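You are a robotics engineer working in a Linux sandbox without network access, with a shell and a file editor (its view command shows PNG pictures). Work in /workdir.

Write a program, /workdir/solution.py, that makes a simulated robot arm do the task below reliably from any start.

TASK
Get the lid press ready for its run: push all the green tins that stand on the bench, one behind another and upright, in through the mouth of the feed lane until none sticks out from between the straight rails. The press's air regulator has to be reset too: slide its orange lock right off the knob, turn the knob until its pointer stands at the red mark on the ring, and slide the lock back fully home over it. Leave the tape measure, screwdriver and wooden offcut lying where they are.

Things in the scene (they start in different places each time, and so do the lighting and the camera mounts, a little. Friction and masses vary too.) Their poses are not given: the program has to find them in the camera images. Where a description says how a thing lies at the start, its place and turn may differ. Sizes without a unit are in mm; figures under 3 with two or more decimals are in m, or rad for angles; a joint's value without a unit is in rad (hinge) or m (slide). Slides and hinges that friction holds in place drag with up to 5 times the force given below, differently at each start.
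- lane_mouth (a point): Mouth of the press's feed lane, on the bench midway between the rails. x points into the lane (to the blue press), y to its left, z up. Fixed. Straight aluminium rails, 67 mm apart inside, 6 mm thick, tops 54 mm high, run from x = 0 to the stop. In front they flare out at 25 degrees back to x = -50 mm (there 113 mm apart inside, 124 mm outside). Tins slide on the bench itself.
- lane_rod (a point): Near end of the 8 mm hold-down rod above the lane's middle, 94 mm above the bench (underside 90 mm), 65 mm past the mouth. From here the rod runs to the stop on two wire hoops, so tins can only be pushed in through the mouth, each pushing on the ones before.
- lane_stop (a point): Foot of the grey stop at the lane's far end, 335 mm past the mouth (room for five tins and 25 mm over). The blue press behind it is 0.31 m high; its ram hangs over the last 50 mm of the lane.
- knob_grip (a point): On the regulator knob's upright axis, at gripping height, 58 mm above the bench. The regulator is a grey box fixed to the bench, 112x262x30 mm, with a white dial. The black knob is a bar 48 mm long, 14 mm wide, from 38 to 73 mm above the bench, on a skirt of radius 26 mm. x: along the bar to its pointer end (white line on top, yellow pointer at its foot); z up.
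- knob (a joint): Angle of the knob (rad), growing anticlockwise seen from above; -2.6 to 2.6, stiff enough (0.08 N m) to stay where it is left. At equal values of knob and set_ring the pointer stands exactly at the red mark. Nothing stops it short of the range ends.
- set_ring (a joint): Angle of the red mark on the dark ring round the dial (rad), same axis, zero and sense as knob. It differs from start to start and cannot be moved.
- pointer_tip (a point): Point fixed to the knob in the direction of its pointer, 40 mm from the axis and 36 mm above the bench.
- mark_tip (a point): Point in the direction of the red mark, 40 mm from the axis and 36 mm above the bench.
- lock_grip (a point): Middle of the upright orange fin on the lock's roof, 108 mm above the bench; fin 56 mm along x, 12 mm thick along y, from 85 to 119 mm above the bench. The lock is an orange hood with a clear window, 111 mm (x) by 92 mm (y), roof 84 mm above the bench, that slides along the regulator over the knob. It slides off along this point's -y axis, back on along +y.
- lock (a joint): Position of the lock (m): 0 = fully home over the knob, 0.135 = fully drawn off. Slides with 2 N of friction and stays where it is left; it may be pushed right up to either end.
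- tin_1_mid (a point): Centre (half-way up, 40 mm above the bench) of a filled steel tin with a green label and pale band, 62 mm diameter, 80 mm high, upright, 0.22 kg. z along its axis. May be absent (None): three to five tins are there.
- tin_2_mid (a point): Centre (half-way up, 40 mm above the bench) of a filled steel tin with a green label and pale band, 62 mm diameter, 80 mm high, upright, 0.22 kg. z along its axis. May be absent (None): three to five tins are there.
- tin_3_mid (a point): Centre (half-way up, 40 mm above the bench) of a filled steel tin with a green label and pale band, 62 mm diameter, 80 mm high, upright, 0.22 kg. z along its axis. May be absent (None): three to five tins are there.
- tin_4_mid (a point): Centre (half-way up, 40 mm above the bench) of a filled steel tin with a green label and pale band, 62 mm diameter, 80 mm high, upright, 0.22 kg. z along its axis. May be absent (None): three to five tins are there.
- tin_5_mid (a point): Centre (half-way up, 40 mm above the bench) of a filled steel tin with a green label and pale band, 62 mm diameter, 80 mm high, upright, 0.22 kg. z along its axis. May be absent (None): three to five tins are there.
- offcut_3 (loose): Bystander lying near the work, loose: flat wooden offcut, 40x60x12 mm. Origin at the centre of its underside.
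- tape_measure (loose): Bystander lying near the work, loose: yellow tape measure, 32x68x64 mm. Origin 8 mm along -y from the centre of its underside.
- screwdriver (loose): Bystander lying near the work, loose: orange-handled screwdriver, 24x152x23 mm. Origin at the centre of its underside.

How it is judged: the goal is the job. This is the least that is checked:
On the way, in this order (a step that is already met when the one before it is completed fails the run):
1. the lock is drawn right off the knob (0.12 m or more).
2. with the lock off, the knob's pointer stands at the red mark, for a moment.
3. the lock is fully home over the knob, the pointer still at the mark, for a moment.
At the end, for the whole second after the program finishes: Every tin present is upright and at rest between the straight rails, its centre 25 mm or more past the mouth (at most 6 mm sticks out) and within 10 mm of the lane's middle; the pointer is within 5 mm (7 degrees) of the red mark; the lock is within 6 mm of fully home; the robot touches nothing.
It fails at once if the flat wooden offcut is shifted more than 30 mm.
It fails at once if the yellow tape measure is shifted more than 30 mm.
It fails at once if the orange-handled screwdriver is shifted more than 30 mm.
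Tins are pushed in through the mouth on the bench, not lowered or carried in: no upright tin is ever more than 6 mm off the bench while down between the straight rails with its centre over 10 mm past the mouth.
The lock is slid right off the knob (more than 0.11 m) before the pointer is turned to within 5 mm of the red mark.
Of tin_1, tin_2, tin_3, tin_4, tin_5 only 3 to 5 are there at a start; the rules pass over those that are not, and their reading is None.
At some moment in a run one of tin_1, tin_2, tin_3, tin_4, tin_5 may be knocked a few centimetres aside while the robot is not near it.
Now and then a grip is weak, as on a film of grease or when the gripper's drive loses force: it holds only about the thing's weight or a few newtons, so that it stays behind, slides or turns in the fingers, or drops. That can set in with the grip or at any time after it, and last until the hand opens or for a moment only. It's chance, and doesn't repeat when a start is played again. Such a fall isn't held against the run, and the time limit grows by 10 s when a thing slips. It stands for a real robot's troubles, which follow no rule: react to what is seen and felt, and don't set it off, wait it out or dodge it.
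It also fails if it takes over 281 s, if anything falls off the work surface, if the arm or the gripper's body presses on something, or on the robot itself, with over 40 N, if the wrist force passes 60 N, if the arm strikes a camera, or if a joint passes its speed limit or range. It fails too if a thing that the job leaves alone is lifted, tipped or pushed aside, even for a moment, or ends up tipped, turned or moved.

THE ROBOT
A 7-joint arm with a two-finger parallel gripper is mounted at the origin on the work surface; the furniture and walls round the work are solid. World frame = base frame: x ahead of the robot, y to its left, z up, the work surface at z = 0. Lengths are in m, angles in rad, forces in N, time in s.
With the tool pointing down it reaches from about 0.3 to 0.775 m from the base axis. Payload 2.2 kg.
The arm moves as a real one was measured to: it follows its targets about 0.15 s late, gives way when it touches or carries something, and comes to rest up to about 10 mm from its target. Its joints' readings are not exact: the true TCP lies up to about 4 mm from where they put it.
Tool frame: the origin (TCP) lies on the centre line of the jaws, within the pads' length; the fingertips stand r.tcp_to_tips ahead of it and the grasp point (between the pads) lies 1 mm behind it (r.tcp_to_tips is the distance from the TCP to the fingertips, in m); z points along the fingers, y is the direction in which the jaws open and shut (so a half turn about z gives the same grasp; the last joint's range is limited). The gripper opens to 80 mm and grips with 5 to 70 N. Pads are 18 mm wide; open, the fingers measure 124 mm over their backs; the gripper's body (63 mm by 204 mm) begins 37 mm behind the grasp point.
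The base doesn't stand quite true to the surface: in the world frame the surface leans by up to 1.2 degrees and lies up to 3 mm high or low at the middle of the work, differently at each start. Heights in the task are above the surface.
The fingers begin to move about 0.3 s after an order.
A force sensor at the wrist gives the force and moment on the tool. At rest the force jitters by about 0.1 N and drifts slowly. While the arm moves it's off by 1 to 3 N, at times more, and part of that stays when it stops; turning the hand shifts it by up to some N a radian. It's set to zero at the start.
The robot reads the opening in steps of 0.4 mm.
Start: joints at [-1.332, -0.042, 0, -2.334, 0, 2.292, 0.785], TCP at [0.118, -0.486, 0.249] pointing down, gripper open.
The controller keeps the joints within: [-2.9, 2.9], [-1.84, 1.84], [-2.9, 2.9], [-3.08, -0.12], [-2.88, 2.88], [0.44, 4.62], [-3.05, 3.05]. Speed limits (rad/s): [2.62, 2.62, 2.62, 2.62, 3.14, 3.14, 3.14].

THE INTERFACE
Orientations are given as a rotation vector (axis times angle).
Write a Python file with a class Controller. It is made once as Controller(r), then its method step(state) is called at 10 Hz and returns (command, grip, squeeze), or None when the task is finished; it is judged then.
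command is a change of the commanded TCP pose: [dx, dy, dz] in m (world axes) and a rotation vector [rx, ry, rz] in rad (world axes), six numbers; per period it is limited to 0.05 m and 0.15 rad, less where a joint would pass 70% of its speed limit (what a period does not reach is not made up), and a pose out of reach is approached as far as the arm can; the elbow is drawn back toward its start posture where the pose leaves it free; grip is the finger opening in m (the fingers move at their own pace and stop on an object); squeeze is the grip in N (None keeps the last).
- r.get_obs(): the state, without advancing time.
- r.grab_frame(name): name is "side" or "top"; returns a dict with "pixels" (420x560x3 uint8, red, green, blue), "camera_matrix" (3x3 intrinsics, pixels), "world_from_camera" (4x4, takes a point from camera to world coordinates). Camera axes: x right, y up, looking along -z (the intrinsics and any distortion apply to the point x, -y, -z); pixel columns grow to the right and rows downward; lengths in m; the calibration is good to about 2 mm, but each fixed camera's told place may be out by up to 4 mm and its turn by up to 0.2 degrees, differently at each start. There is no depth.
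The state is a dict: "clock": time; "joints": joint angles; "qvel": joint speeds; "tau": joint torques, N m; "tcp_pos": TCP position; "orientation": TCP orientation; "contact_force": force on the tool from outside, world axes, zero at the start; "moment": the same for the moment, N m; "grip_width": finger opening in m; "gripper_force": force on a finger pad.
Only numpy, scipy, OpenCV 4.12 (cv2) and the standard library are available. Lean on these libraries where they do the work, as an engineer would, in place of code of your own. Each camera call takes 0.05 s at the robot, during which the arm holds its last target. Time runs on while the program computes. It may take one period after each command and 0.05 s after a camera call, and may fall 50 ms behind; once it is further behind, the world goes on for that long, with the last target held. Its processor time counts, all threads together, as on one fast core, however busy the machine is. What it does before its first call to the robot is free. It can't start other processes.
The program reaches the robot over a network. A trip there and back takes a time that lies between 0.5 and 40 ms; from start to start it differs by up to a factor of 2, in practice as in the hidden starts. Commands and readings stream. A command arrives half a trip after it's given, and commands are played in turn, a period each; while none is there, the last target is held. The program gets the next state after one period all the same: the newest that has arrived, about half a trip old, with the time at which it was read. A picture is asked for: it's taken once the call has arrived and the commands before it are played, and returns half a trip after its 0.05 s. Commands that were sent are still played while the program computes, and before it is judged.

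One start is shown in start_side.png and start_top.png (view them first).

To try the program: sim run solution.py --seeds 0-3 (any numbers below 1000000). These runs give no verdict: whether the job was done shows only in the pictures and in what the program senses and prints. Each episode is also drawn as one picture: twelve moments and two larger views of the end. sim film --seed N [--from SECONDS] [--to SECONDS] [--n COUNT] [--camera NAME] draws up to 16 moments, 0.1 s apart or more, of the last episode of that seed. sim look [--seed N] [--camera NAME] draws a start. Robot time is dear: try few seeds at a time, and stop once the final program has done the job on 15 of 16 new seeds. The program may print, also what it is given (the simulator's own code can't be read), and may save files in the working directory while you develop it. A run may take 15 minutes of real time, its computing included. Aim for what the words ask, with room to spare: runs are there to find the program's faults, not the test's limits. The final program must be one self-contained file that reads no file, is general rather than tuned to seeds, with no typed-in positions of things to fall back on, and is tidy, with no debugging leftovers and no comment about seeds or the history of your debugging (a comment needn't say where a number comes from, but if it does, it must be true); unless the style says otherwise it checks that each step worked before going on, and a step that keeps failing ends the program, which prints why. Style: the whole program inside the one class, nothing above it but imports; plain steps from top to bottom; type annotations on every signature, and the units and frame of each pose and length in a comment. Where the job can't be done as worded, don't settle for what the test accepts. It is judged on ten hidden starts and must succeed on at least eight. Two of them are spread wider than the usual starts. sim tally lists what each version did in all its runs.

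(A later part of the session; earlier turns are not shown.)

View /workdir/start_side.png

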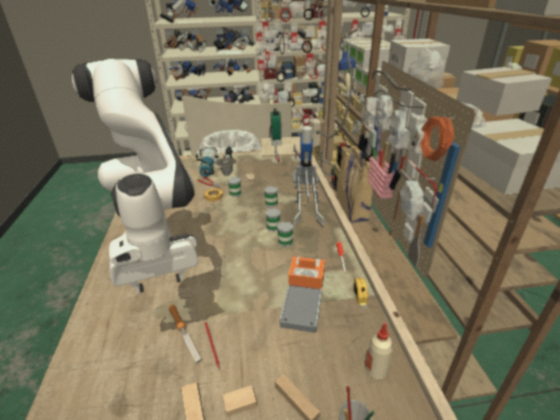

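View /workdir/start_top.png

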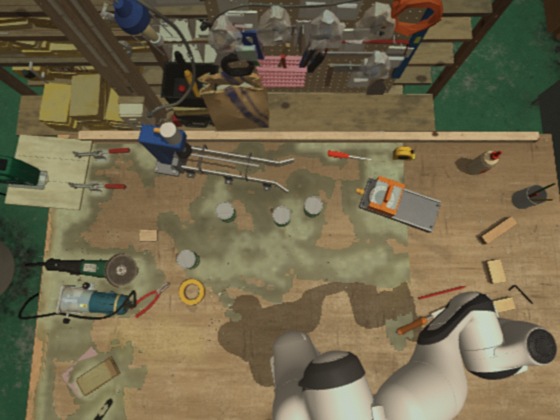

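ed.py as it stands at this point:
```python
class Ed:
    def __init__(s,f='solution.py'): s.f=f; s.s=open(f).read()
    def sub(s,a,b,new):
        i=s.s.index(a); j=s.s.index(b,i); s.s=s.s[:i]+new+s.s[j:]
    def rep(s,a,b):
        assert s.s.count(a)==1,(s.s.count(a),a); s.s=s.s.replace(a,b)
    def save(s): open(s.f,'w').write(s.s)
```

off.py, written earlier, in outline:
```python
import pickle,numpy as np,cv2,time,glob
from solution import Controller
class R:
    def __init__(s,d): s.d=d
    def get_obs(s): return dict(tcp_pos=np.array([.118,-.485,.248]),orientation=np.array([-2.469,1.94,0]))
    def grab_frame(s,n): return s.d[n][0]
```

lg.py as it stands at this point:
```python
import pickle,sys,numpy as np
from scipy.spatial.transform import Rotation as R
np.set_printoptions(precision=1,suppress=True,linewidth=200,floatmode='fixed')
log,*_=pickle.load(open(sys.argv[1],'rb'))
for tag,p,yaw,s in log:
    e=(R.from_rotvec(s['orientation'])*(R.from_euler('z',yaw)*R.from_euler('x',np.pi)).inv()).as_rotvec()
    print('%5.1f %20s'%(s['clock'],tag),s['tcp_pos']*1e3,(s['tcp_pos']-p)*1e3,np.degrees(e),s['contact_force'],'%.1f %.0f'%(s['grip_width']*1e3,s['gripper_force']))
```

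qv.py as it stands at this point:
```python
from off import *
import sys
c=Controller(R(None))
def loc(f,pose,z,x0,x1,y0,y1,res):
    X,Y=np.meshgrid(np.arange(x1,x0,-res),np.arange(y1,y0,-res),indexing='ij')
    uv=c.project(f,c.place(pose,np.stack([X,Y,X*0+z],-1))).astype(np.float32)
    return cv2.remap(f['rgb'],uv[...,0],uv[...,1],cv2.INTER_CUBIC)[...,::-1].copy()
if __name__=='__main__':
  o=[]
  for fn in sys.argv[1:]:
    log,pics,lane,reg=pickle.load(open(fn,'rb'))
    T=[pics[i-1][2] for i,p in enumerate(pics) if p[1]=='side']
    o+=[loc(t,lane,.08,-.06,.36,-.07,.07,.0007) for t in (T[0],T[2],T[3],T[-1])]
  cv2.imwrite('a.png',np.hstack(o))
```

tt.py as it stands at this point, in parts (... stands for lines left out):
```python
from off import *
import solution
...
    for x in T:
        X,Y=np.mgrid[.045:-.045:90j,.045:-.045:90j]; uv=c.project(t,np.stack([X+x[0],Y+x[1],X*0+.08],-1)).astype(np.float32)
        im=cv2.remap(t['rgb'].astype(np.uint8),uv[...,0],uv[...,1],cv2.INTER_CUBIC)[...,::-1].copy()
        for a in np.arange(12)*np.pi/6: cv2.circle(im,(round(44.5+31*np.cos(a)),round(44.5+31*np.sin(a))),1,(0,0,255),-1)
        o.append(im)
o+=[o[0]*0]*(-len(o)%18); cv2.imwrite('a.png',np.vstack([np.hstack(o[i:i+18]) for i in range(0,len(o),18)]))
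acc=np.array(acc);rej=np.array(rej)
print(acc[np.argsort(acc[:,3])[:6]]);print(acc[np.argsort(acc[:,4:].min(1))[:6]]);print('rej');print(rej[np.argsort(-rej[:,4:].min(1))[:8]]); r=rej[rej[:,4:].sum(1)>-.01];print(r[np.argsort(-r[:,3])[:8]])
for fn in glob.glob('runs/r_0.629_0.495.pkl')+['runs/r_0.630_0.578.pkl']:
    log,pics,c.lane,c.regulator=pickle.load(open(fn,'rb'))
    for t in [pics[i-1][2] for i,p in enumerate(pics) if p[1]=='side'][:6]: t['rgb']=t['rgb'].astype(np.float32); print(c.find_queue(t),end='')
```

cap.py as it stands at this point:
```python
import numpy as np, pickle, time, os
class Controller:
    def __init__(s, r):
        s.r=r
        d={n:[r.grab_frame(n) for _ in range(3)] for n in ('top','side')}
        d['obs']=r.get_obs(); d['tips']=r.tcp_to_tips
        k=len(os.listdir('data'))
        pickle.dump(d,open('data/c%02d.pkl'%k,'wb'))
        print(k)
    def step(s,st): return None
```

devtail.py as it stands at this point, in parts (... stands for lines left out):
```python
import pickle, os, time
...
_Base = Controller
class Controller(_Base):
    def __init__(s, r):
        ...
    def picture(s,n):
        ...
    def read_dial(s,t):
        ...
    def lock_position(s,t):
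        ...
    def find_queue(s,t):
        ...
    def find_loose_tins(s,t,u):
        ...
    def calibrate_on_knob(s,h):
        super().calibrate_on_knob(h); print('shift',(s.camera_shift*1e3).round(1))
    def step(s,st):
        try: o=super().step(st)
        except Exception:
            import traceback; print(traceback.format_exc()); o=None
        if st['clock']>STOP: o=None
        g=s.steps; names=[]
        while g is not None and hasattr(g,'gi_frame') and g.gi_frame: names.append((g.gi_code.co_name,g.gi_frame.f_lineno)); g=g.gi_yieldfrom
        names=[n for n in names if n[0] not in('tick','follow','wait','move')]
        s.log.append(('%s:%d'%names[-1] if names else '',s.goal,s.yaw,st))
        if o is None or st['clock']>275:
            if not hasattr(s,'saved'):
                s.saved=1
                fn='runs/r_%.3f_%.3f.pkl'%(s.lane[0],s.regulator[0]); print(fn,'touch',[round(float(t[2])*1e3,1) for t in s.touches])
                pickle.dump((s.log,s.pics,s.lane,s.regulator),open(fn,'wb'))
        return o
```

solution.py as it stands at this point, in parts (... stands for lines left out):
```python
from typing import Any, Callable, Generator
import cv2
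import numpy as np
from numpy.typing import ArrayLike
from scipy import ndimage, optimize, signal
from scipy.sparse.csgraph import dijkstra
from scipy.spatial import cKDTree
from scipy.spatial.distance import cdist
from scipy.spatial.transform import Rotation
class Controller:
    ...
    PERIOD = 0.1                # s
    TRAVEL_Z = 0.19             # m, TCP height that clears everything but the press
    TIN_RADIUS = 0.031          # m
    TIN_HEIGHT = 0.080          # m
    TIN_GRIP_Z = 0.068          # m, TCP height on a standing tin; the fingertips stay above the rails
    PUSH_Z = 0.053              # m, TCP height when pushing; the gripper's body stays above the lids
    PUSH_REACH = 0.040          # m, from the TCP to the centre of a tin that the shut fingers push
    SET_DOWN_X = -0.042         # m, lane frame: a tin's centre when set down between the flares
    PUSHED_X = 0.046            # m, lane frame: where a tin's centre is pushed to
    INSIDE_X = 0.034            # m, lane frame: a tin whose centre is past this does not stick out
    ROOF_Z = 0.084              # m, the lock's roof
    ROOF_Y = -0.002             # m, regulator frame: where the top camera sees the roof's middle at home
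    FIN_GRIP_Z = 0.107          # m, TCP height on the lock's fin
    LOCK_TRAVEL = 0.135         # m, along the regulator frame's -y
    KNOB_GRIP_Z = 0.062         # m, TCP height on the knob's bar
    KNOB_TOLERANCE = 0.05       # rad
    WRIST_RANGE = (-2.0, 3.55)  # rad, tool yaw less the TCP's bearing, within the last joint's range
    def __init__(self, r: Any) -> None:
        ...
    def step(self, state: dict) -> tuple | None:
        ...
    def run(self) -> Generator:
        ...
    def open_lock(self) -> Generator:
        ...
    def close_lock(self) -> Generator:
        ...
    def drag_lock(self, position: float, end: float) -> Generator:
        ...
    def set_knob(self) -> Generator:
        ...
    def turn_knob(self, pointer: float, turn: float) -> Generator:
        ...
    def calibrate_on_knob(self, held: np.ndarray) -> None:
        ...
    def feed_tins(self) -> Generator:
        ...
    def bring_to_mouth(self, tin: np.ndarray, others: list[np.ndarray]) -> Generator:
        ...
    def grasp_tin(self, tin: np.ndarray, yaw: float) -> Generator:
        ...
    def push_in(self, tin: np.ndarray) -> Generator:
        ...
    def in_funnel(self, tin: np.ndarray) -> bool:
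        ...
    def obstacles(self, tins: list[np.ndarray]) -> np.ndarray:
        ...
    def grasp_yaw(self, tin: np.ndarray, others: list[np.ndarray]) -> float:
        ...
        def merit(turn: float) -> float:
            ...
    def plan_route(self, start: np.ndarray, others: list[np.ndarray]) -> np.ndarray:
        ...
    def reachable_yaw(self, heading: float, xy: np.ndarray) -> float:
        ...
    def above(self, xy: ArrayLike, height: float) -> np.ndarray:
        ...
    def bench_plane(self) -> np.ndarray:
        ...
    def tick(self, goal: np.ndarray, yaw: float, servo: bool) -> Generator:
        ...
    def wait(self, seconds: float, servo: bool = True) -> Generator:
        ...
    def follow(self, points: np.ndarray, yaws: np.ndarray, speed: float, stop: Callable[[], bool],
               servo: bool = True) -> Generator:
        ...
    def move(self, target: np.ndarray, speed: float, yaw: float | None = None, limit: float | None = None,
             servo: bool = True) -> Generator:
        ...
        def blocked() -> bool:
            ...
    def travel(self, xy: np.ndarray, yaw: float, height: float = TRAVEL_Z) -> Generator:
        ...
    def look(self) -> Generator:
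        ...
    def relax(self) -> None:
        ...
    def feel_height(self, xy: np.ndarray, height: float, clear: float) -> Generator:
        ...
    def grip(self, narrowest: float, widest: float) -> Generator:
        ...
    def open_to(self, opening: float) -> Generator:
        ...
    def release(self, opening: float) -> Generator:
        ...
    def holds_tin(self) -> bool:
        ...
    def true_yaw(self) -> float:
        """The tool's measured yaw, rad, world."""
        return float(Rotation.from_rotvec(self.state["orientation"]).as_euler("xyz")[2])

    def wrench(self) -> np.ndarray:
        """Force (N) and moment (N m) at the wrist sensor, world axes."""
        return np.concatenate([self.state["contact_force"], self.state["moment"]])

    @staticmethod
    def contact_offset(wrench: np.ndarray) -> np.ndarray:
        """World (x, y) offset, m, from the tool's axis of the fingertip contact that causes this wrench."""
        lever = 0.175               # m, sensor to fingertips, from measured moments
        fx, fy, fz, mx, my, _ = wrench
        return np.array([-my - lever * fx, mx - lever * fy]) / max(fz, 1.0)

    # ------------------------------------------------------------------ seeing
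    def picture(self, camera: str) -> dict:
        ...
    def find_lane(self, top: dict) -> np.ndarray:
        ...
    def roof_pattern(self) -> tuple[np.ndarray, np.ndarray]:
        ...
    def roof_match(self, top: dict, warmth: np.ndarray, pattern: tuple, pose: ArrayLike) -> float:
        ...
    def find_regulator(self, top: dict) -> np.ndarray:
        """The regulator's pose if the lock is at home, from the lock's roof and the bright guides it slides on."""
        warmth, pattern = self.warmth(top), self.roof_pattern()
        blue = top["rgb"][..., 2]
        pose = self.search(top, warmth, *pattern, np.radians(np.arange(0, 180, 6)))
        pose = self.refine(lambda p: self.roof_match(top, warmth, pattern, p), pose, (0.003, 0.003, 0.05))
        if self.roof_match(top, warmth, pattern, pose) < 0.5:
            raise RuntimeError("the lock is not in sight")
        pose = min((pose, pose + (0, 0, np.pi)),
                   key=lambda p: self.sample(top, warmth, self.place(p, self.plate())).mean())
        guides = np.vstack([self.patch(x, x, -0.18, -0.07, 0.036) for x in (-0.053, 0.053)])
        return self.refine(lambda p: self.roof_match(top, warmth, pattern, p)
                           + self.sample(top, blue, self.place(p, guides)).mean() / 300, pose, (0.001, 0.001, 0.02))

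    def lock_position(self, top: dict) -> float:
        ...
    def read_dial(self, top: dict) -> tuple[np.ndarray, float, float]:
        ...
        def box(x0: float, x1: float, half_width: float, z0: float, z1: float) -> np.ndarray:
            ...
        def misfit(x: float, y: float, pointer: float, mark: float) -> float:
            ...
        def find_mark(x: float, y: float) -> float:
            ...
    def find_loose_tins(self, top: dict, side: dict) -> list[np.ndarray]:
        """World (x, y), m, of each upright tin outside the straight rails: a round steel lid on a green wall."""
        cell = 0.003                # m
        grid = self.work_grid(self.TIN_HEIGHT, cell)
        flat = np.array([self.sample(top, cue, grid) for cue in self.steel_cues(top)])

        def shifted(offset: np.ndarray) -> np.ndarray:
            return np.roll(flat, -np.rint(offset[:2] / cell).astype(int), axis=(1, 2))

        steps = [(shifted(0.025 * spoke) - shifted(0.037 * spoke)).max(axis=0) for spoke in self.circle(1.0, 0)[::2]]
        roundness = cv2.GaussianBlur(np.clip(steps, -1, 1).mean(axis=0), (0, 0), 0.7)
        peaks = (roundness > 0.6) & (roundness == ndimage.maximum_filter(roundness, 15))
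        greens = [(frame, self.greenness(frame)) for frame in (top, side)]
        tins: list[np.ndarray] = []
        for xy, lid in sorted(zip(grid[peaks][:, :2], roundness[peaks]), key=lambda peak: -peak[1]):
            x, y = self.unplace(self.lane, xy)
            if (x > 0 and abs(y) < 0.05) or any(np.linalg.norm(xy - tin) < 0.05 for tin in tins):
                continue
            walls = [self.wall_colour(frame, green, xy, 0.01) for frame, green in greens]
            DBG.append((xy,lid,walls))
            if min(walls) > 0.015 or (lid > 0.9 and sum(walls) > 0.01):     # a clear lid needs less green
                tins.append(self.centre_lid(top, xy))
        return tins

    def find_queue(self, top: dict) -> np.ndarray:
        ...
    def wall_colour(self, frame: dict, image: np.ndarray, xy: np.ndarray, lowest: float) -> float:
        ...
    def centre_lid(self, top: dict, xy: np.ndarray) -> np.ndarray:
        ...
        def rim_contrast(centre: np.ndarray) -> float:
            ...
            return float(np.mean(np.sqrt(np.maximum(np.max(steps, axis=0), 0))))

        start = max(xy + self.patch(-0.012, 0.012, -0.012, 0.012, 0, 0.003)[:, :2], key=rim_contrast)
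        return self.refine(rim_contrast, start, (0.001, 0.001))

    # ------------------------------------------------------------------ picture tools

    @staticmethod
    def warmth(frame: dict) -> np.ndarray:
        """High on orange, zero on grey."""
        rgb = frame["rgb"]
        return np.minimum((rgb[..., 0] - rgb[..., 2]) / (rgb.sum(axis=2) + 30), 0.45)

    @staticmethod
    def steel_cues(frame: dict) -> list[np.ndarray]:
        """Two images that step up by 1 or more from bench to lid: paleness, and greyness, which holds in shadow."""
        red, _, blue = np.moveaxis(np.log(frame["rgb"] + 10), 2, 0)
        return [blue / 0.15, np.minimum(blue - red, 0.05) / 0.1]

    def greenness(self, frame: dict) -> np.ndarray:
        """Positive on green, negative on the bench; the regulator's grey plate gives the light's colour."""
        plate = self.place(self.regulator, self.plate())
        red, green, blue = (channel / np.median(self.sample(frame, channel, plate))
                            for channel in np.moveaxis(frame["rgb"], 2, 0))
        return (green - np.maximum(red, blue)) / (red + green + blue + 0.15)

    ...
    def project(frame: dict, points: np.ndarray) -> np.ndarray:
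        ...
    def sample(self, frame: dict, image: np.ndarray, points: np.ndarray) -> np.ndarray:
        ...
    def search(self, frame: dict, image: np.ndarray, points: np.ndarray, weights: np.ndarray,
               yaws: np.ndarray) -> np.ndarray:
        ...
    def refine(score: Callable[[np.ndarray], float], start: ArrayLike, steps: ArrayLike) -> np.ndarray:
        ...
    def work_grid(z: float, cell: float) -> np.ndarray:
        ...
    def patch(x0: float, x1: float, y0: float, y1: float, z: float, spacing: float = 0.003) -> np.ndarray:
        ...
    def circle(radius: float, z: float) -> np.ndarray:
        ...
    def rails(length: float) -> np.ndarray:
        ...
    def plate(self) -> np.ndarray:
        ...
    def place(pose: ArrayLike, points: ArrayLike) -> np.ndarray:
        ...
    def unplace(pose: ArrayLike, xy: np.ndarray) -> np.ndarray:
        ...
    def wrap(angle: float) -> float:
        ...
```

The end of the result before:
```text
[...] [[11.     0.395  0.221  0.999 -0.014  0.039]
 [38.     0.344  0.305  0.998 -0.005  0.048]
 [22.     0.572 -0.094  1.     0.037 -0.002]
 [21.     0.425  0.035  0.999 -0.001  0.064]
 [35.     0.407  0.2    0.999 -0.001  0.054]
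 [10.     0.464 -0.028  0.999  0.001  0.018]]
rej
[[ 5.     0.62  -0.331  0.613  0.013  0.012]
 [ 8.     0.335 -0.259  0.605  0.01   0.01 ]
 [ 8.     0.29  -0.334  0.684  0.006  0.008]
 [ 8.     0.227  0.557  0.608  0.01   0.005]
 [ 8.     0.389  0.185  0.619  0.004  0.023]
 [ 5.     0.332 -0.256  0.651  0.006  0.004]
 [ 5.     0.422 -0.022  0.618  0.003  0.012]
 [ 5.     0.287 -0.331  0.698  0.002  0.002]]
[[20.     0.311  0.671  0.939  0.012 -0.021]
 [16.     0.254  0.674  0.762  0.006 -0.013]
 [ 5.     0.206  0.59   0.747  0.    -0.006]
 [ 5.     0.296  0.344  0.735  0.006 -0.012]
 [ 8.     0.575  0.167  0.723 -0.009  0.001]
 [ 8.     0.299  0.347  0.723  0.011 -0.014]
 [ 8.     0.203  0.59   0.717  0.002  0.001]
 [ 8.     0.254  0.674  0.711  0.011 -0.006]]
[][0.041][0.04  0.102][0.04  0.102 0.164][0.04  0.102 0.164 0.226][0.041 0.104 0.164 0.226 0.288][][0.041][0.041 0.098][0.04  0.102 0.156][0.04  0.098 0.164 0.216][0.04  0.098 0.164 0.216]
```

```bash
cd /workdir; python3 - <<'E'
from ed import Ed
e=Ed()
e.sub("    def greenness","    @staticmethod\n    def project",'''    @staticmethod
    def greenness(frame: dict) -> np.ndarray:
        """Positive on green, negative on the bench."""
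        red, green, blue = np.moveaxis(frame["rgb"], 2, 0)
        return (green - np.maximum(red, blue)) / (red + green + blue + 20)

''')
e.rep('''        pose = min((pose, pose + (0, 0, np.pi)),
                   key=lambda p: self.sample(top, warmth, self.place(p, self.plate())).mean())
''','''        plate = self.patch(-0.04, 0.04, -0.175, -0.11, 0.03)           # m, the bare grey end of the box
        pose = min((pose, pose + (0, 0, np.pi)), key=lambda p: self.sample(top, warmth, self.place(p, plate)).mean())
''')
e.sub("    def plate","    @staticmethod\n    def place(","")
e.rep("DBG.append((xy,lid,walls))","DBG.append((xy,lid,walls+[self.sample(f,g,self.circle(.015,.08)+(*xy,0)).mean() for f,g in greens]+[self.sample(top,self.steel_cues(top)[0]*.15,self.circle(.02,.08)+(*xy,0)).std()]))")
e.save()
e=Ed('tt.py'); e.sub("print(acc[np","for fn in",'''pickle.dump((acc,rej),open('ar.pkl','wb'))
for nm,f in (('raw',lambda a:a[:,4]+a[:,5]),('rel',lambda a:a[:,4]+a[:,5]-a[:,6]-a[:,7])):
    print(nm,np.sort(f(acc))[:8]); 
    for lo in (.97,.9,.8,.7): print(lo,np.sort(f(rej[rej[:,3]>lo]))[::-1][:8])
print(np.sort(acc[:,8])[-5:]); print(rej[rej[:,3]>.96])
'''); e.save()
E
OMP_NUM_THREADS=1 python3 tt.py
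```

```text
raw [0.019 0.052 0.055 0.056 0.058 0.06  0.064 0.065]
0.97 [-0.032 -0.034 -0.034 -0.035 -0.035 -0.036 -0.036 -0.037]
0.9 [-0.001 -0.008 -0.009 -0.014 -0.017 -0.018 -0.018 -0.019]
0.8 [ 0.009 -0.001 -0.008 -0.009 -0.014 -0.015 -0.017 -0.018]
0.7 [ 0.009  0.002 -0.001 -0.001 -0.003 -0.008 -0.009 -0.011]
rel [0.04  0.062 0.064 0.066 0.068 0.068 0.068 0.072]
0.97 [ 0.008  0.005  0.003  0.001  0.    -0.004 -0.004 -0.006]
0.9 [0.04  0.025 0.01  0.008 0.005 0.003 0.001 0.   ]
0.8 [0.103 0.084 0.084 0.068 0.066 0.058 0.055 0.054]
0.7 [0.103 0.084 0.084 0.068 0.068 0.066 0.065 0.058]
[0.013 0.015 0.015 0.016 0.043]
[[ 0.     0.803  0.413  0.999 -0.024 -0.04  -0.011 -0.028  0.027]
 [ 1.     0.704  0.473  0.994 -0.015 -0.022 -0.007 -0.037  0.008]
 [ 1.     0.296  0.668  0.968 -0.03  -0.018  0.083 -0.013  0.419]
 [ 2.     0.785  0.422  0.999 -0.018 -0.019 -0.007 -0.026  0.02 ]
 [ 4.     0.794  0.434  0.99  -0.034 -0.027 -0.007 -0.036  0.005]
 [ 5.     0.782  0.455  0.997 -0.041 -0.025  0.005 -0.043  0.021]
 [ 6.     0.74   0.443  0.995 -0.02  -0.016 -0.012 -0.015  0.004]
 [ 7.     0.782  0.464  0.994 -0.041 -0.016  0.002 -0.022  0.037]
 [ 8.     0.713  0.344  0.996 -0.015 -0.039 -0.008 -0.02   0.011]
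 [ 9.     0.746  0.422  0.993 -0.027 -0.022  0.004 -0.02   0.021]
 [10.     0.794  0.413  0.996 -0.028 -0.039 -0.013 -0.042  0.012]
 [11.     0.773  0.431  0.988 -0.023 -0.02  -0.009 -0.028  0.027]
 [11.     0.668  0.674  0.981 -0.061 -0.027 -0.011 -0.025  0.231]
 [12.     0.77   0.47   0.997 -0.02  -0.015 -0.004 -0.022  0.005]
 [13.     0.782  0.464  0.996 -0.016 -0.019  0.003 -0.025  0.016]
 [13.     0.68   0.674  0.962 -0.051 -0.025 -0.019 -0.022  0.125]
 [14.     0.746  0.38   0.984 -0.012 -0.031 -0.007 -0.032  0.033]
 [15.     0.8    0.464  0.997 -0.034 -0.026  0.002 -0.032  0.016]
 [16.     0.764  0.431  0.986 -0.02  -0.019  0.003 -0.027  0.011]
 [17.     0.77   0.413  0.996 -0.024 -0.037 -0.008 -0.046  0.02 ]
 [18.     0.785  0.455  0.997 -0.024 -0.029 -0.009 -0.035  0.015]
 [19.     0.788  0.47   0.997 -0.035 -0.025 -0.009 -0.032  0.015]
 [20.     0.698  0.362  0.988 -0.018 -0.016 -0.007 -0.021  0.014]
 [21.     0.794  0.446  0.994 -0.037 -0.022 -0.014 -0.023  0.015]
 [22.     0.725  0.386  0.987 -0.023 -0.025  0.001 -0.027  0.011]
 [23.     0.791  0.44   0.998 -0.025 -0.041 -0.022 -0.048  0.015]
 [23.     0.68   0.671  0.97  -0.072 -0.045 -0.027 -0.038  0.212]
 [24.     0.719  0.38   0.984 -0.042 -0.02  -0.013 -0.011  0.003]
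 [25.     0.674  0.494  0.99  -0.024 -0.016 -0.011 -0.029  0.016]
 [26.     0.647  0.29   0.996 -0.018 -0.014 -0.001 -0.021  0.023]
 [26.     0.671  0.674  0.967 -0.041 -0.072 -0.005  0.002  0.163]
 [27.     0.776  0.425  0.995 -0.025 -0.018 -0.011 -0.023  0.011]
 [28.     0.806  0.47   0.999 -0.017 -0.018 -0.001 -0.02   0.013]
 [29.     0.749  0.428  0.987 -0.029 -0.02  -0.021 -0.028  0.018]
 [30.     0.737  0.41   0.997 -0.023 -0.014 -0.005 -0.017  0.014]
 [31.     0.743  0.389  0.992 -0.023 -0.03   0.004 -0.023  0.025]
 [32.     0.758  0.449  0.991 -0.045 -0.008 -0.01  -0.012  0.01 ]
 [33.     0.767  0.446  0.996 -0.03  -0.006 -0.005 -0.011  0.005]
 [34.     0.731  0.413  0.996 -0.015 -0.022 -0.012 -0.028  0.009]
 [35.     0.707  0.44   0.998 -0.015 -0.03  -0.006 -0.031  0.019]
 [36.     0.749  0.431  0.99  -0.02  -0.02   0.001 -0.029  0.013]
 [37.     0.722  0.38   0.986 -0.023 -0.023 -0.005 -0.023  0.009]
 [38.     0.743  0.431  0.978 -0.02  -0.019 -0.002 -0.019  0.016]
 [39.     0.77   0.443  0.999 -0.034 -0.019 -0.008 -0.026  0.004]]
[][0.041][0.04  0.102][0.04  0.102 0.164][0.04  0.102 0.164 0.226][0.041 0.104 0.166 0.226 0.288][][0.041][0.041 0.098][0.04  0.102 0.156][0.04  0.098 0.164 0.216][0.04  0.098 0.164 0.216]
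```

```bash
cd /workdir; python3 - <<'E'
from ed import Ed
e=Ed()
e.sub("            walls = [self.wall_colour(frame","                tins.append",'''            wall = sum(self.wall_colour(frame, green, xy, 0.01) for frame, green in greens)
            if wall > (-0.01 if lid > 0.975 else 0.04):                # a perfect lid needs less green
''')
e.rep("(roundness > 0.6)","(roundness > 0.7)")
e.save()
from off import *
m=[]
for k in range(40):
    c=mk(pickle.load(open('data/c%02d.pkl'%k,'rb'))); t=c.picture('top'); g=c.greenness(t)
    m.append(max(c.wall_colour(t,g,c.place(c.lane,(x,0,0))[:2],.058) for x in np.arange(-.04,.32,.004))); print(len(c.find_loose_tins(t,c.picture('side'))),end=' ')
print(np.array(m))
e=Ed('devtail.py'); e.rep("    def step(s,st):","""    def push_in(s,t):
        if abs(t[0]-s.SET_DOWN_X)>1e-6: print('extra push',t)
        yield from super().push_in(t)
    def step(s,st):"""); e.save()
E
cat solution.py devtail.py > dev.py; sim run dev.py --seeds 23-26
```

```text
3 5 4 4 4 3 4 3 3 4 3 3 4 3 4 3 3 3 4 3 3 5 5 4 5 3 5 5 4 3 4 4 5 5 4 5 5 5 5 5 [-0.036 -0.044 -0.04  -0.039 -0.024 -0.031 -0.037 -0.035 -0.018 -0.035 -0.049 -0.045 -0.036 -0.038 -0.054 -0.032 -0.035 -0.028 -0.045 -0.037 -0.044 -0.03  -0.034 -0.056 -0.034 -0.034 -0.027 -0.026
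 -0.038 -0.049 -0.044 -0.022 -0.036 -0.032 -0.032 -0.019 -0.036 -0.028 -0.033 -0.038]
seed 23: ran (73.07 s, 0.67 s of it while the program computed)
  peaks (forces smoothed over 0.04 s; joint_speed as a share of its limit): {'wrist_N': 24.0, 'joint_speed': 0.39}
  printed:
    15 lock 0.125; 15 dial [-1.  10.9] [-98.    4.3]
    15 lock 0.136; 15 dial [-0.  0.] [-98.    4.3]
    shift [0.6 0.1]
    28 dial [-0.   0.1] [8.6 4.2]
    The pointer is 4.3 degrees from the mark.
    39 dial [-0. -0.] [8.6 4.2]
    The pointer is 4.4 degrees from the mark.
    50 dial [-0. -0.] [8.6 4.2]
    The pointer is 4.4 degrees from the mark.
    61 dial [ 0. -0.] [8.6 4.2]
    The pointer is 4.4 degrees from the mark.
    72 dial [0. 0.] [8.5 4.2]
    The pointer is 4.4 degrees from the mark.
    Stopped at 72 s: the pointer does not come to the red mark
    runs/r_0.639_0.582.pkl touch [7.8]
seed 24: ran (222.21 s, 1.46 s of it while the program computed)
  peaks (forces smoothed over 0.04 s; joint_speed as a share of its limit): {'wrist_N': 15.52, 'joint_speed': 0.29}
  printed:
    12 lock 0.002; 12 lock 0.002; The lock is drawn off by only 0.002 m.
    25 lock 0.125; 25 dial [ 1.4 11.2] [-81.9  23.8]
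    25 lock 0.136; 25 dial [0.1 0.2] [-81.   23.7]
    shift [ 3.1 -6.3]
    39 dial [-0.3 -0.1] [26.5 23.9]
    39 lock 0.136; 52 lock 0.001; 52 queue [] loose [[-119, 98], [-47, 167], [123, 152], [253, 105], [329, 167]]
    78 queue [45.] loose [[252, 106], [-47, 167], [328, 168], [122, 152]]
    The tin slipped out of the fingers.
    94 queue [45.] loose [[-91, 102], [252, 106], [328, 168], [122, 152]]
    The tin slipped out of the fingers.
    109 queue [45.] loose [[252, 106], [-92, 96], [328, 168], [122, 153]]
    134 queue [108.] loose [[252, 106], [328, 168], [122, 153]]
    161 queue [ 44. 100. 160.] loose [[252, 106], [327, 168]]
    189 queue [ 44. 104. 158. 220.] loose [[327, 168]]
    219 queue [108. 166. 220. 280.] loose []
    219 queue [108. 166. 222. 280.] loose []
    220 queue [108. 166. 220. 280.] loose []
    Stopped at 221 s: only 4 of 5 tins are in the lane; the rest cannot be found upright or fed
    runs/r_0.610_0.570.pkl touch [-1.8, 0.3, 0.4, 0.6, 0.7, 3.3, 7.2, 7.4]
seed 25: ran (130.55 s, 1.14 s of it while the program computed)
  peaks (forces smoothed over 0.04 s; joint_speed as a share of its limit): {'wrist_N': 22.4, 'joint_speed': 0.51}
  printed:
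    15 lock 0.131; 15 dial [-0.8  5. ] [-113.5   29.1]
    15 lock 0.136; 15 dial [-0.1 -0. ] [-113.2   29. ]
    shift [ 2.3 -1.7]
    29 dial [-0.5  0.1] [28.2 28.6]
    29 lock 0.136; 42 lock 0.000; 42 queue [] loose [[209, 138], [-262, -3], [304, 164]]
    69 queue [43.] loose [[210, 137], [305, 164]]
    100 queue [ 43. 102.] loose [[305, 164]]
    129 queue [ 42. 104. 166.] loose []
    Done at 129 s: regulator reset, all tins in the lane.
    runs/r_0.561_0.399.pkl touch [5.7, 3.1, 1.7, 1.8]
seed 26: ran (190.64 s, 1.29 s of it while the program computed)
  peaks (forces smoothed over 0.04 s; joint_speed as a share of its limit): {'wrist_N': 20.12, 'joint_speed': 0.45}
  printed:
    15 lock 0.128; 15 dial [0.7 8.6] [-111.    10.6]
    15 lock 0.136; 15 dial [0.1 0. ] [-110.9   10.6]
    shift [ 3.6 -3.7]
    29 dial [ 0.  -0.1] [10.4 10.8]
    29 lock 0.136; 42 lock -0.000; 42 queue [] loose [[371, 200], [-104, 145], [123, 151], [550, 122], [259, 183]]
    69 queue [46.] loose [[371, 200], [123, 151], [550, 122], [220, 237]]
    97 queue [ 45. 106.] loose [[371, 200], [551, 121], [220, 237]]
    127 queue [ 45. 108. 168.] loose [[371, 200], [552, 121]]
    157 queue [ 46. 108. 168. 232.] loose [[551, 121]]
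    189 queue [ 45. 106. 170. 230. 294.] loose []
    Done at 189 s: regulator reset, all tins in the lane.
    runs/r_0.563_0.523.pkl touch [1.5, 1.1, -0.5, -1.2, -1.7, -2.4]
seed 23 drawn, picture: /workdir/pics/film_51_23.png
seed 24 drawn, picture: /workdir/pics/film_51_24.png
seed 25 drawn, picture: /workdir/pics/film_51_25.png
seed 26 drawn, picture: /workdir/pics/film_51_26.png
4 run
```

```bash
cd /workdir; python3 lg.py runs/r_0.639_0.582.pkl > l.txt; awk '$1>31.5 && $1<37' l.txt; python3 lg.py runs/r_0.610_0.570.pkl > l2.txt; awk '$1>5.2 && $1<10' l2.txt | awk 'NR%2';  awk '$1>86 && $1<91' l2.txt| awk 'NR%2'; awk '$1>102 && $1<105.5' l2.txt| awk 'NR%2'; python3 - <<'E'
from qv import *
log,pics,lane,reg=pickle.load(open('runs/r_0.639_0.582.pkl','rb'))
T=[p[2] for p in pics if p[1]=='top']
log,pics,lane,reg2=pickle.load(open('runs/r_0.610_0.570.pkl','rb'))
U=[pics[i-1][2] for i,p in enumerate(pics) if p[1]=='side']
cv2.imwrite('a.png',np.hstack([loc(T[-1],reg,.034,-.07,.07,-.07,.07,.00028)[:500]]+[loc(u,lane,.08,-.08,.32,-.08,.08,.0008)[:500] for u in U[3:8]]))
for u in U[3:8]:
    u['rgb']=u['rgb'].astype(np.float32); g=c.greenness(u); print(np.array([c.wall_colour(u,g,c.place(lane,(x,0,0))[:2],.058) for x in np.arange(-.02,.2,.008)])*100)
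E
```

View /workdir/a.png

```text
 31.6        turn_knob:152 [ 581.8 -243.0  114.7] [-0.0 -0.8 13.5] [ 1.0  0.6 -1.0] [-1.9  1.5 -0.2] 49.9 0
 31.7        turn_knob:152 [ 581.7 -242.8  110.8] [-0.1 -0.6 13.3] [ 0.9  0.7 -1.0] [-1.6  1.2 -0.8] 49.9 0
 31.8        turn_knob:152 [ 581.7 -242.7  106.3] [-0.1 -0.5 12.5] [ 0.8  0.8 -1.0] [-2.2  0.9 -0.4] 49.9 0
 31.9        turn_knob:152 [ 581.7 -242.8  102.2] [-0.1 -0.6 12.1] [ 0.8  0.8 -0.9] [-2.1  0.8 -0.9] 49.9 0
 32.0        turn_knob:152 [ 581.8 -242.8   98.6] [-0.0 -0.6 12.2] [ 0.7  0.8 -0.9] [-2.1  1.2  0.9] 49.9 0
 32.1        turn_knob:152 [ 581.8 -242.8   95.1] [ 0.0 -0.6 12.4] [ 0.6  0.8 -0.9] [-1.7  1.8 -0.1] 49.9 0
 32.2        turn_knob:152 [ 581.8 -242.7   91.6] [-0.1 -0.6 12.6] [ 0.6  0.9 -0.8] [-1.6  1.9  0.5] 49.9 0
 32.3        turn_knob:152 [ 581.7 -242.7   88.0] [-0.1 -0.5 12.6] [ 0.5  0.9 -0.8] [-1.3  1.5  0.1] 49.9 0
 32.4        turn_knob:152 [ 581.6 -242.7   84.3] [-0.2 -0.5 12.6] [ 0.5  0.9 -0.8] [-1.5  1.1  0.0] 49.9 0
 32.5        turn_knob:152 [ 581.6 -242.6   80.6] [-0.2 -0.4 10.8] [ 0.4  0.9 -0.7] [-2.0  2.2  0.3] 49.9 0
 32.6        turn_knob:152 [ 581.6 -242.6   76.9] [-0.2 -0.4  7.1] [ 0.4  1.0 -0.7] [-2.2  0.9  0.2] 49.9 0
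 32.7        turn_knob:152 [ 581.8 -242.6   73.9] [-0.1 -0.4  4.1] [ 0.3  1.0 -0.7] [-2.0  1.5  0.4] 49.9 0
 32.8        turn_knob:152 [ 582.1 -242.8   72.4] [ 0.3 -0.6  2.6] [ 0.3  1.0 -0.6] [-1.6  1.2  0.1] 49.9 0
 32.9             grip:456 [ 582.5 -243.0   72.5] [ 0.7 -0.8  2.7] [ 0.2  1.0 -0.6] [-1.6  0.7 -0.0] 49.9 0
 33.0             grip:456 [ 582.9 -243.2   72.8] [ 1.1 -1.0  3.0] [ 0.1  0.9 -0.6] [-1.8  1.1  0.1] 49.9 0
 33.1             grip:456 [ 582.9 -243.2   72.8] [ 1.1 -1.0  3.0] [ 0.0  1.0 -0.5] [-1.8  1.3  0.0] 49.9 0
 33.2             grip:456 [ 582.9 -243.2   72.7] [ 1.1 -1.0  2.9] [ 0.0  1.0 -0.5] [-1.8  1.1  0.1] 49.9 0
 33.3             grip:456 [ 582.9 -243.3   72.7] [ 1.0 -1.1  2.9] [ 0.0  1.0 -0.5] [-1.8  1.2 -0.1] 44.6 0
 33.4             grip:459 [ 582.8 -243.3   72.7] [ 1.0 -1.1  2.9] [ 0.0  1.0 -0.5] [-1.8  1.2 -0.3] 35.2 0
 33.5             grip:459 [ 582.8 -243.3   72.6] [ 1.0 -1.1  2.8] [ 0.0  1.0 -0.5] [-1.7  1.3 -0.1] 25.3 0
 33.6             grip:459 [ 583.0 -242.7   72.6] [ 1.2 -0.5  2.8] [ 0.1  1.0 -0.5] [-4.9 13.3  5.8] 15.1 7
 33.7             grip:459 [ 583.1 -242.1   72.5] [1.3 0.1 2.7] [ 0.1  1.0 -0.6] [-8.7  6.4  8.3] 14.0 48
 33.8        turn_knob:160 [ 583.1 -242.1   72.5] [0.0 0.0 0.0] [0.2 1.0 1.5] [-9.3  5.1  8.0] 14.0 48
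 33.9        turn_knob:160 [ 583.1 -242.1   72.5] [ 0.0 -0.0  0.0] [0.2 1.0 3.7] [-9.2  5.4  7.7] 14.0 48
 34.0        turn_knob:162 [ 582.9 -242.0   72.5] [-0.2  0.0 -0.0] [0.3 0.9 3.4] [-2.8  3.2  3.1] 14.0 48
 34.1        turn_knob:162 [ 582.8 -242.0   72.5] [-0.3  0.0 -0.0] [0.4 0.9 2.5] [-3.7  3.8  4.1] 14.0 49
 34.2        turn_knob:162 [ 582.8 -242.0   72.5] [-0.4  0.0  0.0] [0.3 0.9 2.0] [-3.2  3.4  3.9] 14.0 49
 34.3        turn_knob:162 [ 582.8 -242.0   72.5] [-0.4  0.1  0.0] [0.3 1.0 1.8] [-3.6  3.3  3.7] 14.0 49
 34.4        turn_knob:166 [ 582.8 -242.0   72.5] [-0.4  0.0  0.0] [0.3 1.0 2.6] [-3.1  3.1  4.1] 14.0 49
 34.5        turn_knob:166 [ 582.8 -242.0   72.5] [-0.4  0.0  0.0] [0.3 1.0 3.4] [-3.2  3.2  3.7] 14.0 49
 34.6        turn_knob:162 [ 582.8 -242.0   72.5] [-0.4  0.0  0.0] [0.3 1.0 3.0] [-3.1  3.2  3.7] 14.0 49
 34.7        turn_knob:162 [ 582.8 -242.0   72.5] [-0.4  0.1  0.0] [0.3 1.0 2.4] [-3.3  3.2  3.6] 14.0 49
 34.8        turn_knob:162 [ 582.7 -242.0   72.5] [-0.4  0.1  0.0] [0.3 1.0 2.0] [-3.2  3.5  3.6] 14.0 49
 34.9        turn_knob:162 [ 582.7 -242.0   72.5] [-0.4  0.1  0.0] [0.3 1.0 1.8] [-3.2  3.1  3.5] 14.0 49
 35.0          release:475 [ 582.7 -242.0   72.5] [0.0 0.0 0.0] [ 0.3  1.0 -0.0] [-2.6  3.0  3.6] 14.0 49
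 35.1          release:476 [ 582.7 -242.0   72.5] [-0.0 -0.0 -0.0] [ 0.3  1.0 -0.0] [-2.7  3.1  3.6] 14.0 49
 35.2          release:476 [ 582.7 -242.0   72.5] [-0.0  0.0 -0.0] [ 0.3  1.0 -0.0] [-3.0  2.8  3.8] 14.0 49
 35.3          open_to:468 [ 582.7 -242.0   72.5] [-0.0  0.0 -0.0] [ 0.3  1.0 -0.0] [-2.9  3.0  3.6] 14.0 49
 35.4          open_to:468 [ 582.8 -242.0   72.5] [ 0.0 -0.0  0.0] [ 0.3  1.0 -0.0] [-3.2  3.0  3.9] 14.0 49
 35.5          open_to:468 [ 582.8 -242.0   72.5] [0.0 0.0 0.0] [ 0.3  1.0 -0.0] [-3.2  2.8  3.5] 14.0 49
 35.6          open_to:468 [ 582.7 -242.0   72.5] [-0.0  0.0 -0.0] [ 0.3  1.0 -0.0] [-3.0  2.9  3.6] 14.0 49
 35.7          open_to:468 [ 582.2 -242.2   72.2] [-0.5 -0.1 -0.3] [ 0.3  1.0 -0.1] [-1.2  1.2 -0.0] 19.3 0
 35.8          open_to:468 [ 581.6 -242.7   71.8] [-1.2 -0.7 -0.7] [ 0.3  1.1 -0.1] [-1.4  0.9 -0.1] 28.7 0
 35.9          open_to:468 [ 581.4 -242.8   71.8] [-1.3 -0.8 -0.7] [ 0.3  1.1 -0.1] [-1.5  1.0  0.1] 38.6 0
 36.0           travel:415 [ 581.4 -242.8   71.8] [ 0.0  0.0 -4.5] [ 0.3  1.1 -0.1] [-1.8  1.1 -0.3] 47.6 0
 36.1           travel:415 [ 581.4 -242.8   71.8] [  0.0   0.0 -13.5] [ 0.3  1.1 -0.1] [-1.7  1.1 -0.2] 49.9 0
 36.2           travel:415 [ 581.4 -243.2   72.0] [ -0.0  -0.3 -26.8] [ 0.3  1.1 -0.1] [-1.3  1.0 -0.7] 49.9 0
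 36.3           travel:415 [ 582.3 -244.3   75.1] [  0.9  -1.5 -41.7] [ 0.1  0.8 -0.2] [-1.0  1.0 -1.4] 49.9 0
 36.4           travel:415 [ 585.7 -246.1   84.7] [  4.3  -3.3 -50.1] [-0.3  0.0 -0.2] [-0.9 -0.0 -1.0] 49.9 0
 36.5           travel:415 [ 589.2 -247.8  100.5] [  7.8  -4.9 -52.3] [-0.6 -0.7 -0.2] [-1.4  1.2 -0.6] 49.9 0
 36.6           travel:415 [ 590.4 -248.6  120.3] [  8.9  -5.7 -50.5] [-0.8 -0.9 -0.2] [-0.6  1.2  0.2] 49.9 0
 36.7           travel:415 [ 590.1 -248.8  141.0] [  8.7  -5.9 -43.3] [-0.9 -1.0 -0.2] [-1.4  1.7 -1.4] 49.9 0
 36.8           travel:415 [ 589.1 -248.6  160.2] [  7.6  -5.8 -33.1] [-0.9 -0.9 -0.3] [-1.8 -0.7 -0.4] 49.9 0
 36.9           travel:415 [ 587.6 -248.2  176.7] [  6.2  -5.4 -21.1] [-1.0 -0.9 -0.3] [-1.3  1.8  0.2] 49.9 0
  5.3      feel_height:444 [ 566.3 -233.5  104.1] [ 0.7 -0.2  9.6] [-0.0  1.2 -0.5] [ 0.4 -0.4  0.1] 49.9 0
  5.5      feel_height:444 [ 566.1 -233.4   98.3] [ 0.5 -0.1  9.6] [-0.0  1.2 -0.5] [ 0.3 -0.1 -0.3] 49.9 0
  5.7      feel_height:444 [ 565.8 -233.3   92.6] [ 0.2 -0.0  9.6] [ 0.0  1.2 -0.5] [ 0.3 -0.8 -0.1] 49.9 0
  5.9        drag_lock:118 [ 565.8 -233.3   90.3] [ 0.2  0.0 -6.7] [ 0.1  1.1 -0.4] [-1.8  0.1  7.6] 49.9 4
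  6.1        drag_lock:118 [ 566.9 -233.7   91.4] [  1.4  -0.4 -14.6] [ 0.0  1.0 -0.4] [ 0.5 -0.5 -0.2] 49.9 0
  6.3             grip:456 [ 570.5 -235.0   98.4] [ 4.9 -1.7 -9.8] [-0.2  0.3 -0.5] [-0.2 -1.2  0.4] 49.9 0
  6.5             grip:456 [ 572.7 -236.0  104.9] [ 7.1 -2.6 -3.3] [-0.4 -0.2 -0.5] [ 0.3 -0.8  0.3] 49.9 0
  6.7             grip:456 [ 572.6 -236.0  104.8] [ 7.0 -2.6 -3.4] [-0.4 -0.2 -0.5] [ 0.2 -0.7 -0.3] 44.6 0
  6.9             grip:459 [ 572.5 -235.9  104.7] [ 6.9 -2.6 -3.5] [-0.4 -0.2 -0.5] [ 0.3 -0.9 -0.2] 25.3 0
  7.1             grip:459 [ 571.6 -240.8  105.2] [ 6.0 -7.4 -2.9] [-0.6 -0.2 -0.5] [ 5.7 -7.0 -4.2] 11.7 50
  7.3        drag_lock:128 [ 571.6 -240.8  105.2] [-0.1  5.9  0.0] [-0.6 -0.2 -0.5] [ 5.5 -5.7 -3.5] 11.7 50
  7.5        drag_lock:128 [ 571.6 -241.3  105.3] [-0.3 13.4  0.1] [-0.2 -0.4 -0.4] [ 4.5  2.7 -2.3] 11.7 50
  7.7        drag_lock:128 [ 571.6 -241.6  105.3] [-0.4 21.0  0.1] [ 0.1 -0.5 -0.4] [ 2.7  8.9 -0.6] 11.7 50
  7.9          release:476 [ 571.6 -244.9  105.3] [ 0.0 -2.6 -0.1] [ 0.1 -0.6 -0.0] [ 2.6  8.6 -0.4] 11.7 50
  8.1          open_to:468 [ 571.7 -244.7  105.1] [ 0.2 -2.5 -0.2] [ 0.0 -0.5  0.0] [-0.1 -1.3  2.6] 11.7 50
  8.3          open_to:468 [ 571.7 -244.8  105.1] [ 0.2 -2.5 -0.2] [-0.0 -0.5  0.1] [-0.9 -1.2  4.1] 11.7 50
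  8.5          open_to:468 [ 571.8 -244.3  105.0] [ 0.2 -2.0 -0.4] [-0.1 -0.4  0.1] [ 0.4 -0.6 -0.0] 17.4 0
  8.7          open_to:468 [ 572.0 -243.6  104.9] [ 0.5 -1.4 -0.4] [-0.1 -0.4  0.2] [ 0.2 -0.4 -0.1] 36.7 0
  8.9           travel:415 [ 571.9 -244.0  104.9] [ 0.0  0.0 -4.2] [-0.2 -0.4  0.2] [ 0.7 -0.7  0.1] 49.5 0
  9.1           travel:415 [ 571.7 -244.6  105.0] [ -0.1  -0.6 -24.9] [-0.2 -0.4  0.2] [ 0.1 -0.4 -0.8] 49.9 0
  9.3           travel:415 [ 575.0 -247.6  115.7] [  3.1  -3.5 -47.4] [-0.6 -0.9  0.1] [ 1.2 -1.5 -1.0] 49.9 0
  9.5           travel:415 [ 577.2 -248.8  149.5] [  5.4  -4.8 -34.5] [-0.8 -1.1  0.1] [ 0.1 -1.0  1.3] 49.9 0
  9.7           travel:422 [ 575.1 -247.9  180.0] [ 6.9 -1.9 -8.7] [-0.9 -1.0  0.7] [ 0.1 -1.3  1.7] 49.9 0
  9.9           travel:422 [ 572.8 -248.3  186.9] [22.6  7.2 -4.0] [-0.9 -0.7  3.6] [ 1.4 -0.1 -0.7] 49.9 0
 86.1        grasp_tin:243 [446.5 -26.3 103.4] [ 7.2 -1.2  4.1] [ 0.3 -0.6  0.3] [ 1.0 -0.1 -0.2] 80.1 0
 86.3        grasp_tin:243 [443.4 -26.1 101.4] [ 4.1 -1.0  9.4] [ 0.3 -0.3  0.4] [ 1.5  0.1 -0.0] 80.1 0
 86.5        grasp_tin:243 [440.1 -25.9  96.4] [ 0.8 -0.8 11.7] [0.3 0.4 0.4] [ 1.5 -0.0 -0.1] 80.1 0
 86.7        grasp_tin:243 [437.5 -25.7  89.2] [-1.8 -0.6 11.7] [0.4 0.9 0.3] [ 1.6 -0.3 -0.5] 80.1 0
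 86.9        grasp_tin:243 [436.7 -25.6  82.0] [-2.5 -0.5 11.8] [0.4 1.0 0.3] [ 0.7 -0.4  0.3] 80.1 0
 87.1        grasp_tin:243 [436.4 -25.5  74.9] [-2.9 -0.4  6.5] [0.4 0.9 0.3] [ 1.6 -0.5 -0.3] 80.1 0
 87.3        grasp_tin:243 [437.0 -25.5  70.1] [-2.3 -0.4  1.7] [0.4 0.9 0.3] [ 1.0 -0.6 -0.7] 80.1 0
 87.5             grip:456 [437.8 -25.6  70.0] [-1.4 -0.5  1.6] [0.4 0.9 0.3] [ 1.6 -0.3 -0.2] 80.1 0
 87.7             grip:456 [437.9 -25.6  70.0] [-1.4 -0.5  1.6] [0.4 0.9 0.3] [ 1.2 -0.3 -0.3] 80.1 0
 87.9             grip:459 [438.1 -25.7  70.2] [-1.1 -0.6  1.7] [0.4 0.8 0.3] [ 1.6 -0.4 -0.4] 65.0 0
 88.1   bring_to_mouth:214 [438.1 -25.7  70.2] [-1.1 -0.6 -1.4] [0.4 0.8 0.3] [ 1.1  0.1 -0.1] 61.2 50
 88.3   bring_to_mouth:214 [438.2 -25.7  70.2] [ -1.0  -0.6 -17.2] [0.3 0.8 0.3] [ 1.1 -0.2 -2.1] 61.2 50
 88.5   bring_to_mouth:214 [442.4 -26.0  73.6] [  3.2  -0.9 -29.7] [0.3 0.3 0.3] [ 1.2 -0.7 -2.7] 61.2 50
 88.7   bring_to_mouth:218 [447.8 -26.7  89.3] [  6.0   1.6 -17.1] [ 0.1 -0.7  0.4] [ 2.2 -0.7 -2.0] 61.2 50
 88.9   bring_to_mouth:218 [448.7 -27.8 101.1] [-6.7 15.8 -5.2] [ 0.0 -0.7  0.3] [ 1.1 -0.1 -0.9] 61.2 50
 89.1   bring_to_mouth:218 [451.7 -37.9 103.8] [-20.9  23.3  -2.3] [-0.2 -0.9 -0.5] [ 0.9  0.7 -2.3] 61.2 50
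 89.3   bring_to_mouth:218 [465.4 -56.8 112.0] [-24.7  21.5   6.0] [-0.5 -1.3 -0.7] [ 1.5 -0.2 -1.1] 61.6 18
 89.5   bring_to_mouth:218 [481.7 -74.6 112.3] [-29.7  15.6   6.5] [-0.7 -1.3 -0.6] [ 1.2 -0.8 -2.0] 61.6 17
 89.7           travel:415 [502.1 -88.6 111.9] [ 10.9  -6.2 -14.1] [-0.8 -1.4 -0.6] [ 3.1 -1.1  0.3] 32.9 0
 89.9           travel:415 [499.2 -87.8 112.7] [  8.0  -5.4 -47.8] [-0.6 -0.5 -0.5] [ 0.1 -0.2 -2.2] 1.5 0
 90.1           travel:415 [499.4 -87.4 140.7] [  8.2  -5.0 -44.3] [-0.6 -0.8 -0.5] [ 0.8 -0.4 -1.1] 16.3 0
 90.3           travel:422 [497.0 -86.9 178.7] [  7.0  -2.6 -11.4] [-0.6 -1.1  0.1] [ 2.0 -0.1  0.4] 36.3 0
 90.5           travel:422 [494.4 -86.4 190.3] [ 9.7  7.2 -0.9] [-0.5 -0.8  3.2] [1.2 0.1 0.3] 56.3 0
 90.7           travel:422 [490.5 -91.5 187.8] [15.7 18.7 -5.3] [-0.5 -0.4  7.7] [0.8 0.5 0.2] 76.0 0
 90.9           travel:422 [ 483.2 -108.1  187.2] [23.2 25.7 -8.8] [-0.5 -0.2 11.5] [ 2.5 -1.2 -0.9] 79.8 0
102.1        grasp_tin:243 [498.0 -76.9  88.2] [-1.4 -1.3 11.0] [0.1 1.0 0.4] [ 1.0 -0.3  0.1] 80.1 0
102.3        grasp_tin:243 [497.2 -76.7  81.1] [-2.1 -1.1 11.2] [0.1 1.0 0.4] [0.6 0.1 0.4] 80.1 0
102.5        grasp_tin:243 [496.7 -76.6  74.0] [-2.7 -1.0  5.9] [0.1 1.0 0.4] [ 1.8 -0.4 -0.1] 80.1 0
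102.7        grasp_tin:243 [497.1 -76.7  69.3] [-2.3 -1.1  1.2] [0.1 1.0 0.3] [ 1.3 -0.1 -0.0] 80.1 0
102.9             grip:456 [498.0 -76.8  69.5] [-1.3 -1.2  1.4] [0.1 0.9 0.3] [ 1.3 -0.1 -0.0] 80.1 0
103.1             grip:456 [498.0 -76.7  69.5] [-1.3 -1.1  1.4] [0.1 0.9 0.3] [ 1.4 -0.1 -0.1] 80.1 0
103.3             grip:459 [498.2 -76.7  69.6] [-1.1 -1.1  1.5] [0.1 0.9 0.2] [ 1.4 -0.2 -0.2] 65.0 0
103.5   bring_to_mouth:214 [498.3 -76.7  69.6] [-1.1 -1.1 -1.7] [0.1 0.9 0.2] [ 1.1 -0.3  0.3] 61.2 50
103.7   bring_to_mouth:214 [498.7 -76.8  69.8] [ -0.6  -1.2 -17.3] [0.1 0.8 0.1] [ 1.1  0.0 -0.4] 62.0 7
103.9   bring_to_mouth:214 [503.3 -77.5  74.1] [  4.0  -1.9 -28.8] [-0.0  0.2  0.1] [ 0.7  0.0 -0.8] 61.6 7
104.1   bring_to_mouth:218 [508.6 -78.6  91.0] [  8.3   0.9 -15.1] [-0.2 -0.8 -0.0] [ 0.7 -1.6 -0.2] 54.4 0
104.3           travel:415 [509.3 -79.8 102.7] [ -0.1  -1.1 -10.0] [-0.3 -0.8 -0.2] [ 1.8 -0.9  1.0] 14.4 0
104.5           travel:415 [510.1 -81.6 104.1] [  0.7  -2.8 -40.5] [-0.4 -0.9 -0.4] [ 1.1  0.8 -0.7] 0.4 0
104.7           travel:415 [515.6 -82.4 125.2] [  6.1  -3.7 -51.2] [-0.5 -1.0 -0.4] [ 1.1 -0.6 -0.7] 15.5 0
104.9           travel:415 [516.4 -82.9 165.6] [  7.0  -4.2 -24.4] [-0.7 -1.1 -0.5] [ 2.2  0.2 -0.3] 35.2 0
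105.1           travel:422 [513.1 -82.0 187.9] [ 7.2  2.2 -2.7] [-0.8 -1.0  1.3] [ 1.1 -0.1 -0.1] 55.2 0
105.3           travel:422 [510.7 -85.1 188.6] [13.0 12.0 -3.6] [-0.7 -0.6  5.1] [ 1.6 -0.2  0.4] 75.2 0
[-4.468 -4.622 -3.628 -2.843 -1.842 -0.825 -0.216  1.016  1.728  1.563  0.175 -1.005 -1.972 -2.147 -3.85  -4.64  -5.539 -5.634 -5.074 -5.039 -5.322 -4.993 -4.473 -4.28  -4.078 -3.922 -3.892 -3.879]
[-4.391 -4.634 -3.548 -2.666 -1.995 -0.773  0.029  0.997  1.639  2.328  2.329  1.633  2.185  2.507  2.67   4.874  1.93   0.768 -0.238 -1.563 -1.797 -2.655 -2.879 -2.931 -3.862 -3.959 -3.871 -3.922]
[-4.49  -4.642 -3.429 -2.227 -1.831 -0.484  0.762  2.835  4.078  2.937  2.261  1.818  1.38   1.699  2.135  3.447  1.25   1.366  1.749  1.862  1.653  2.01   3.991  4.222  0.562  0.379 -0.557 -1.217]
[-4.452 -4.679 -3.559 -2.21  -1.694 -0.792  0.458  2.551  3.386  2.523  2.181  1.508  1.315  2.15   2.185  5.225  5.83   1.884  2.119  2.603  1.911  2.603  3.611  3.796  0.3    0.687  0.967  2.263]
[-4.474 -4.614 -3.763 -2.476 -1.753 -0.504  0.212  1.327  1.186  2.06   2.484  1.538  1.383  2.319  2.221  4.67   3.635  1.925  1.393  1.365  2.16   2.253  4.462  8.512  7.188  2.411  1.347  2.581]
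```

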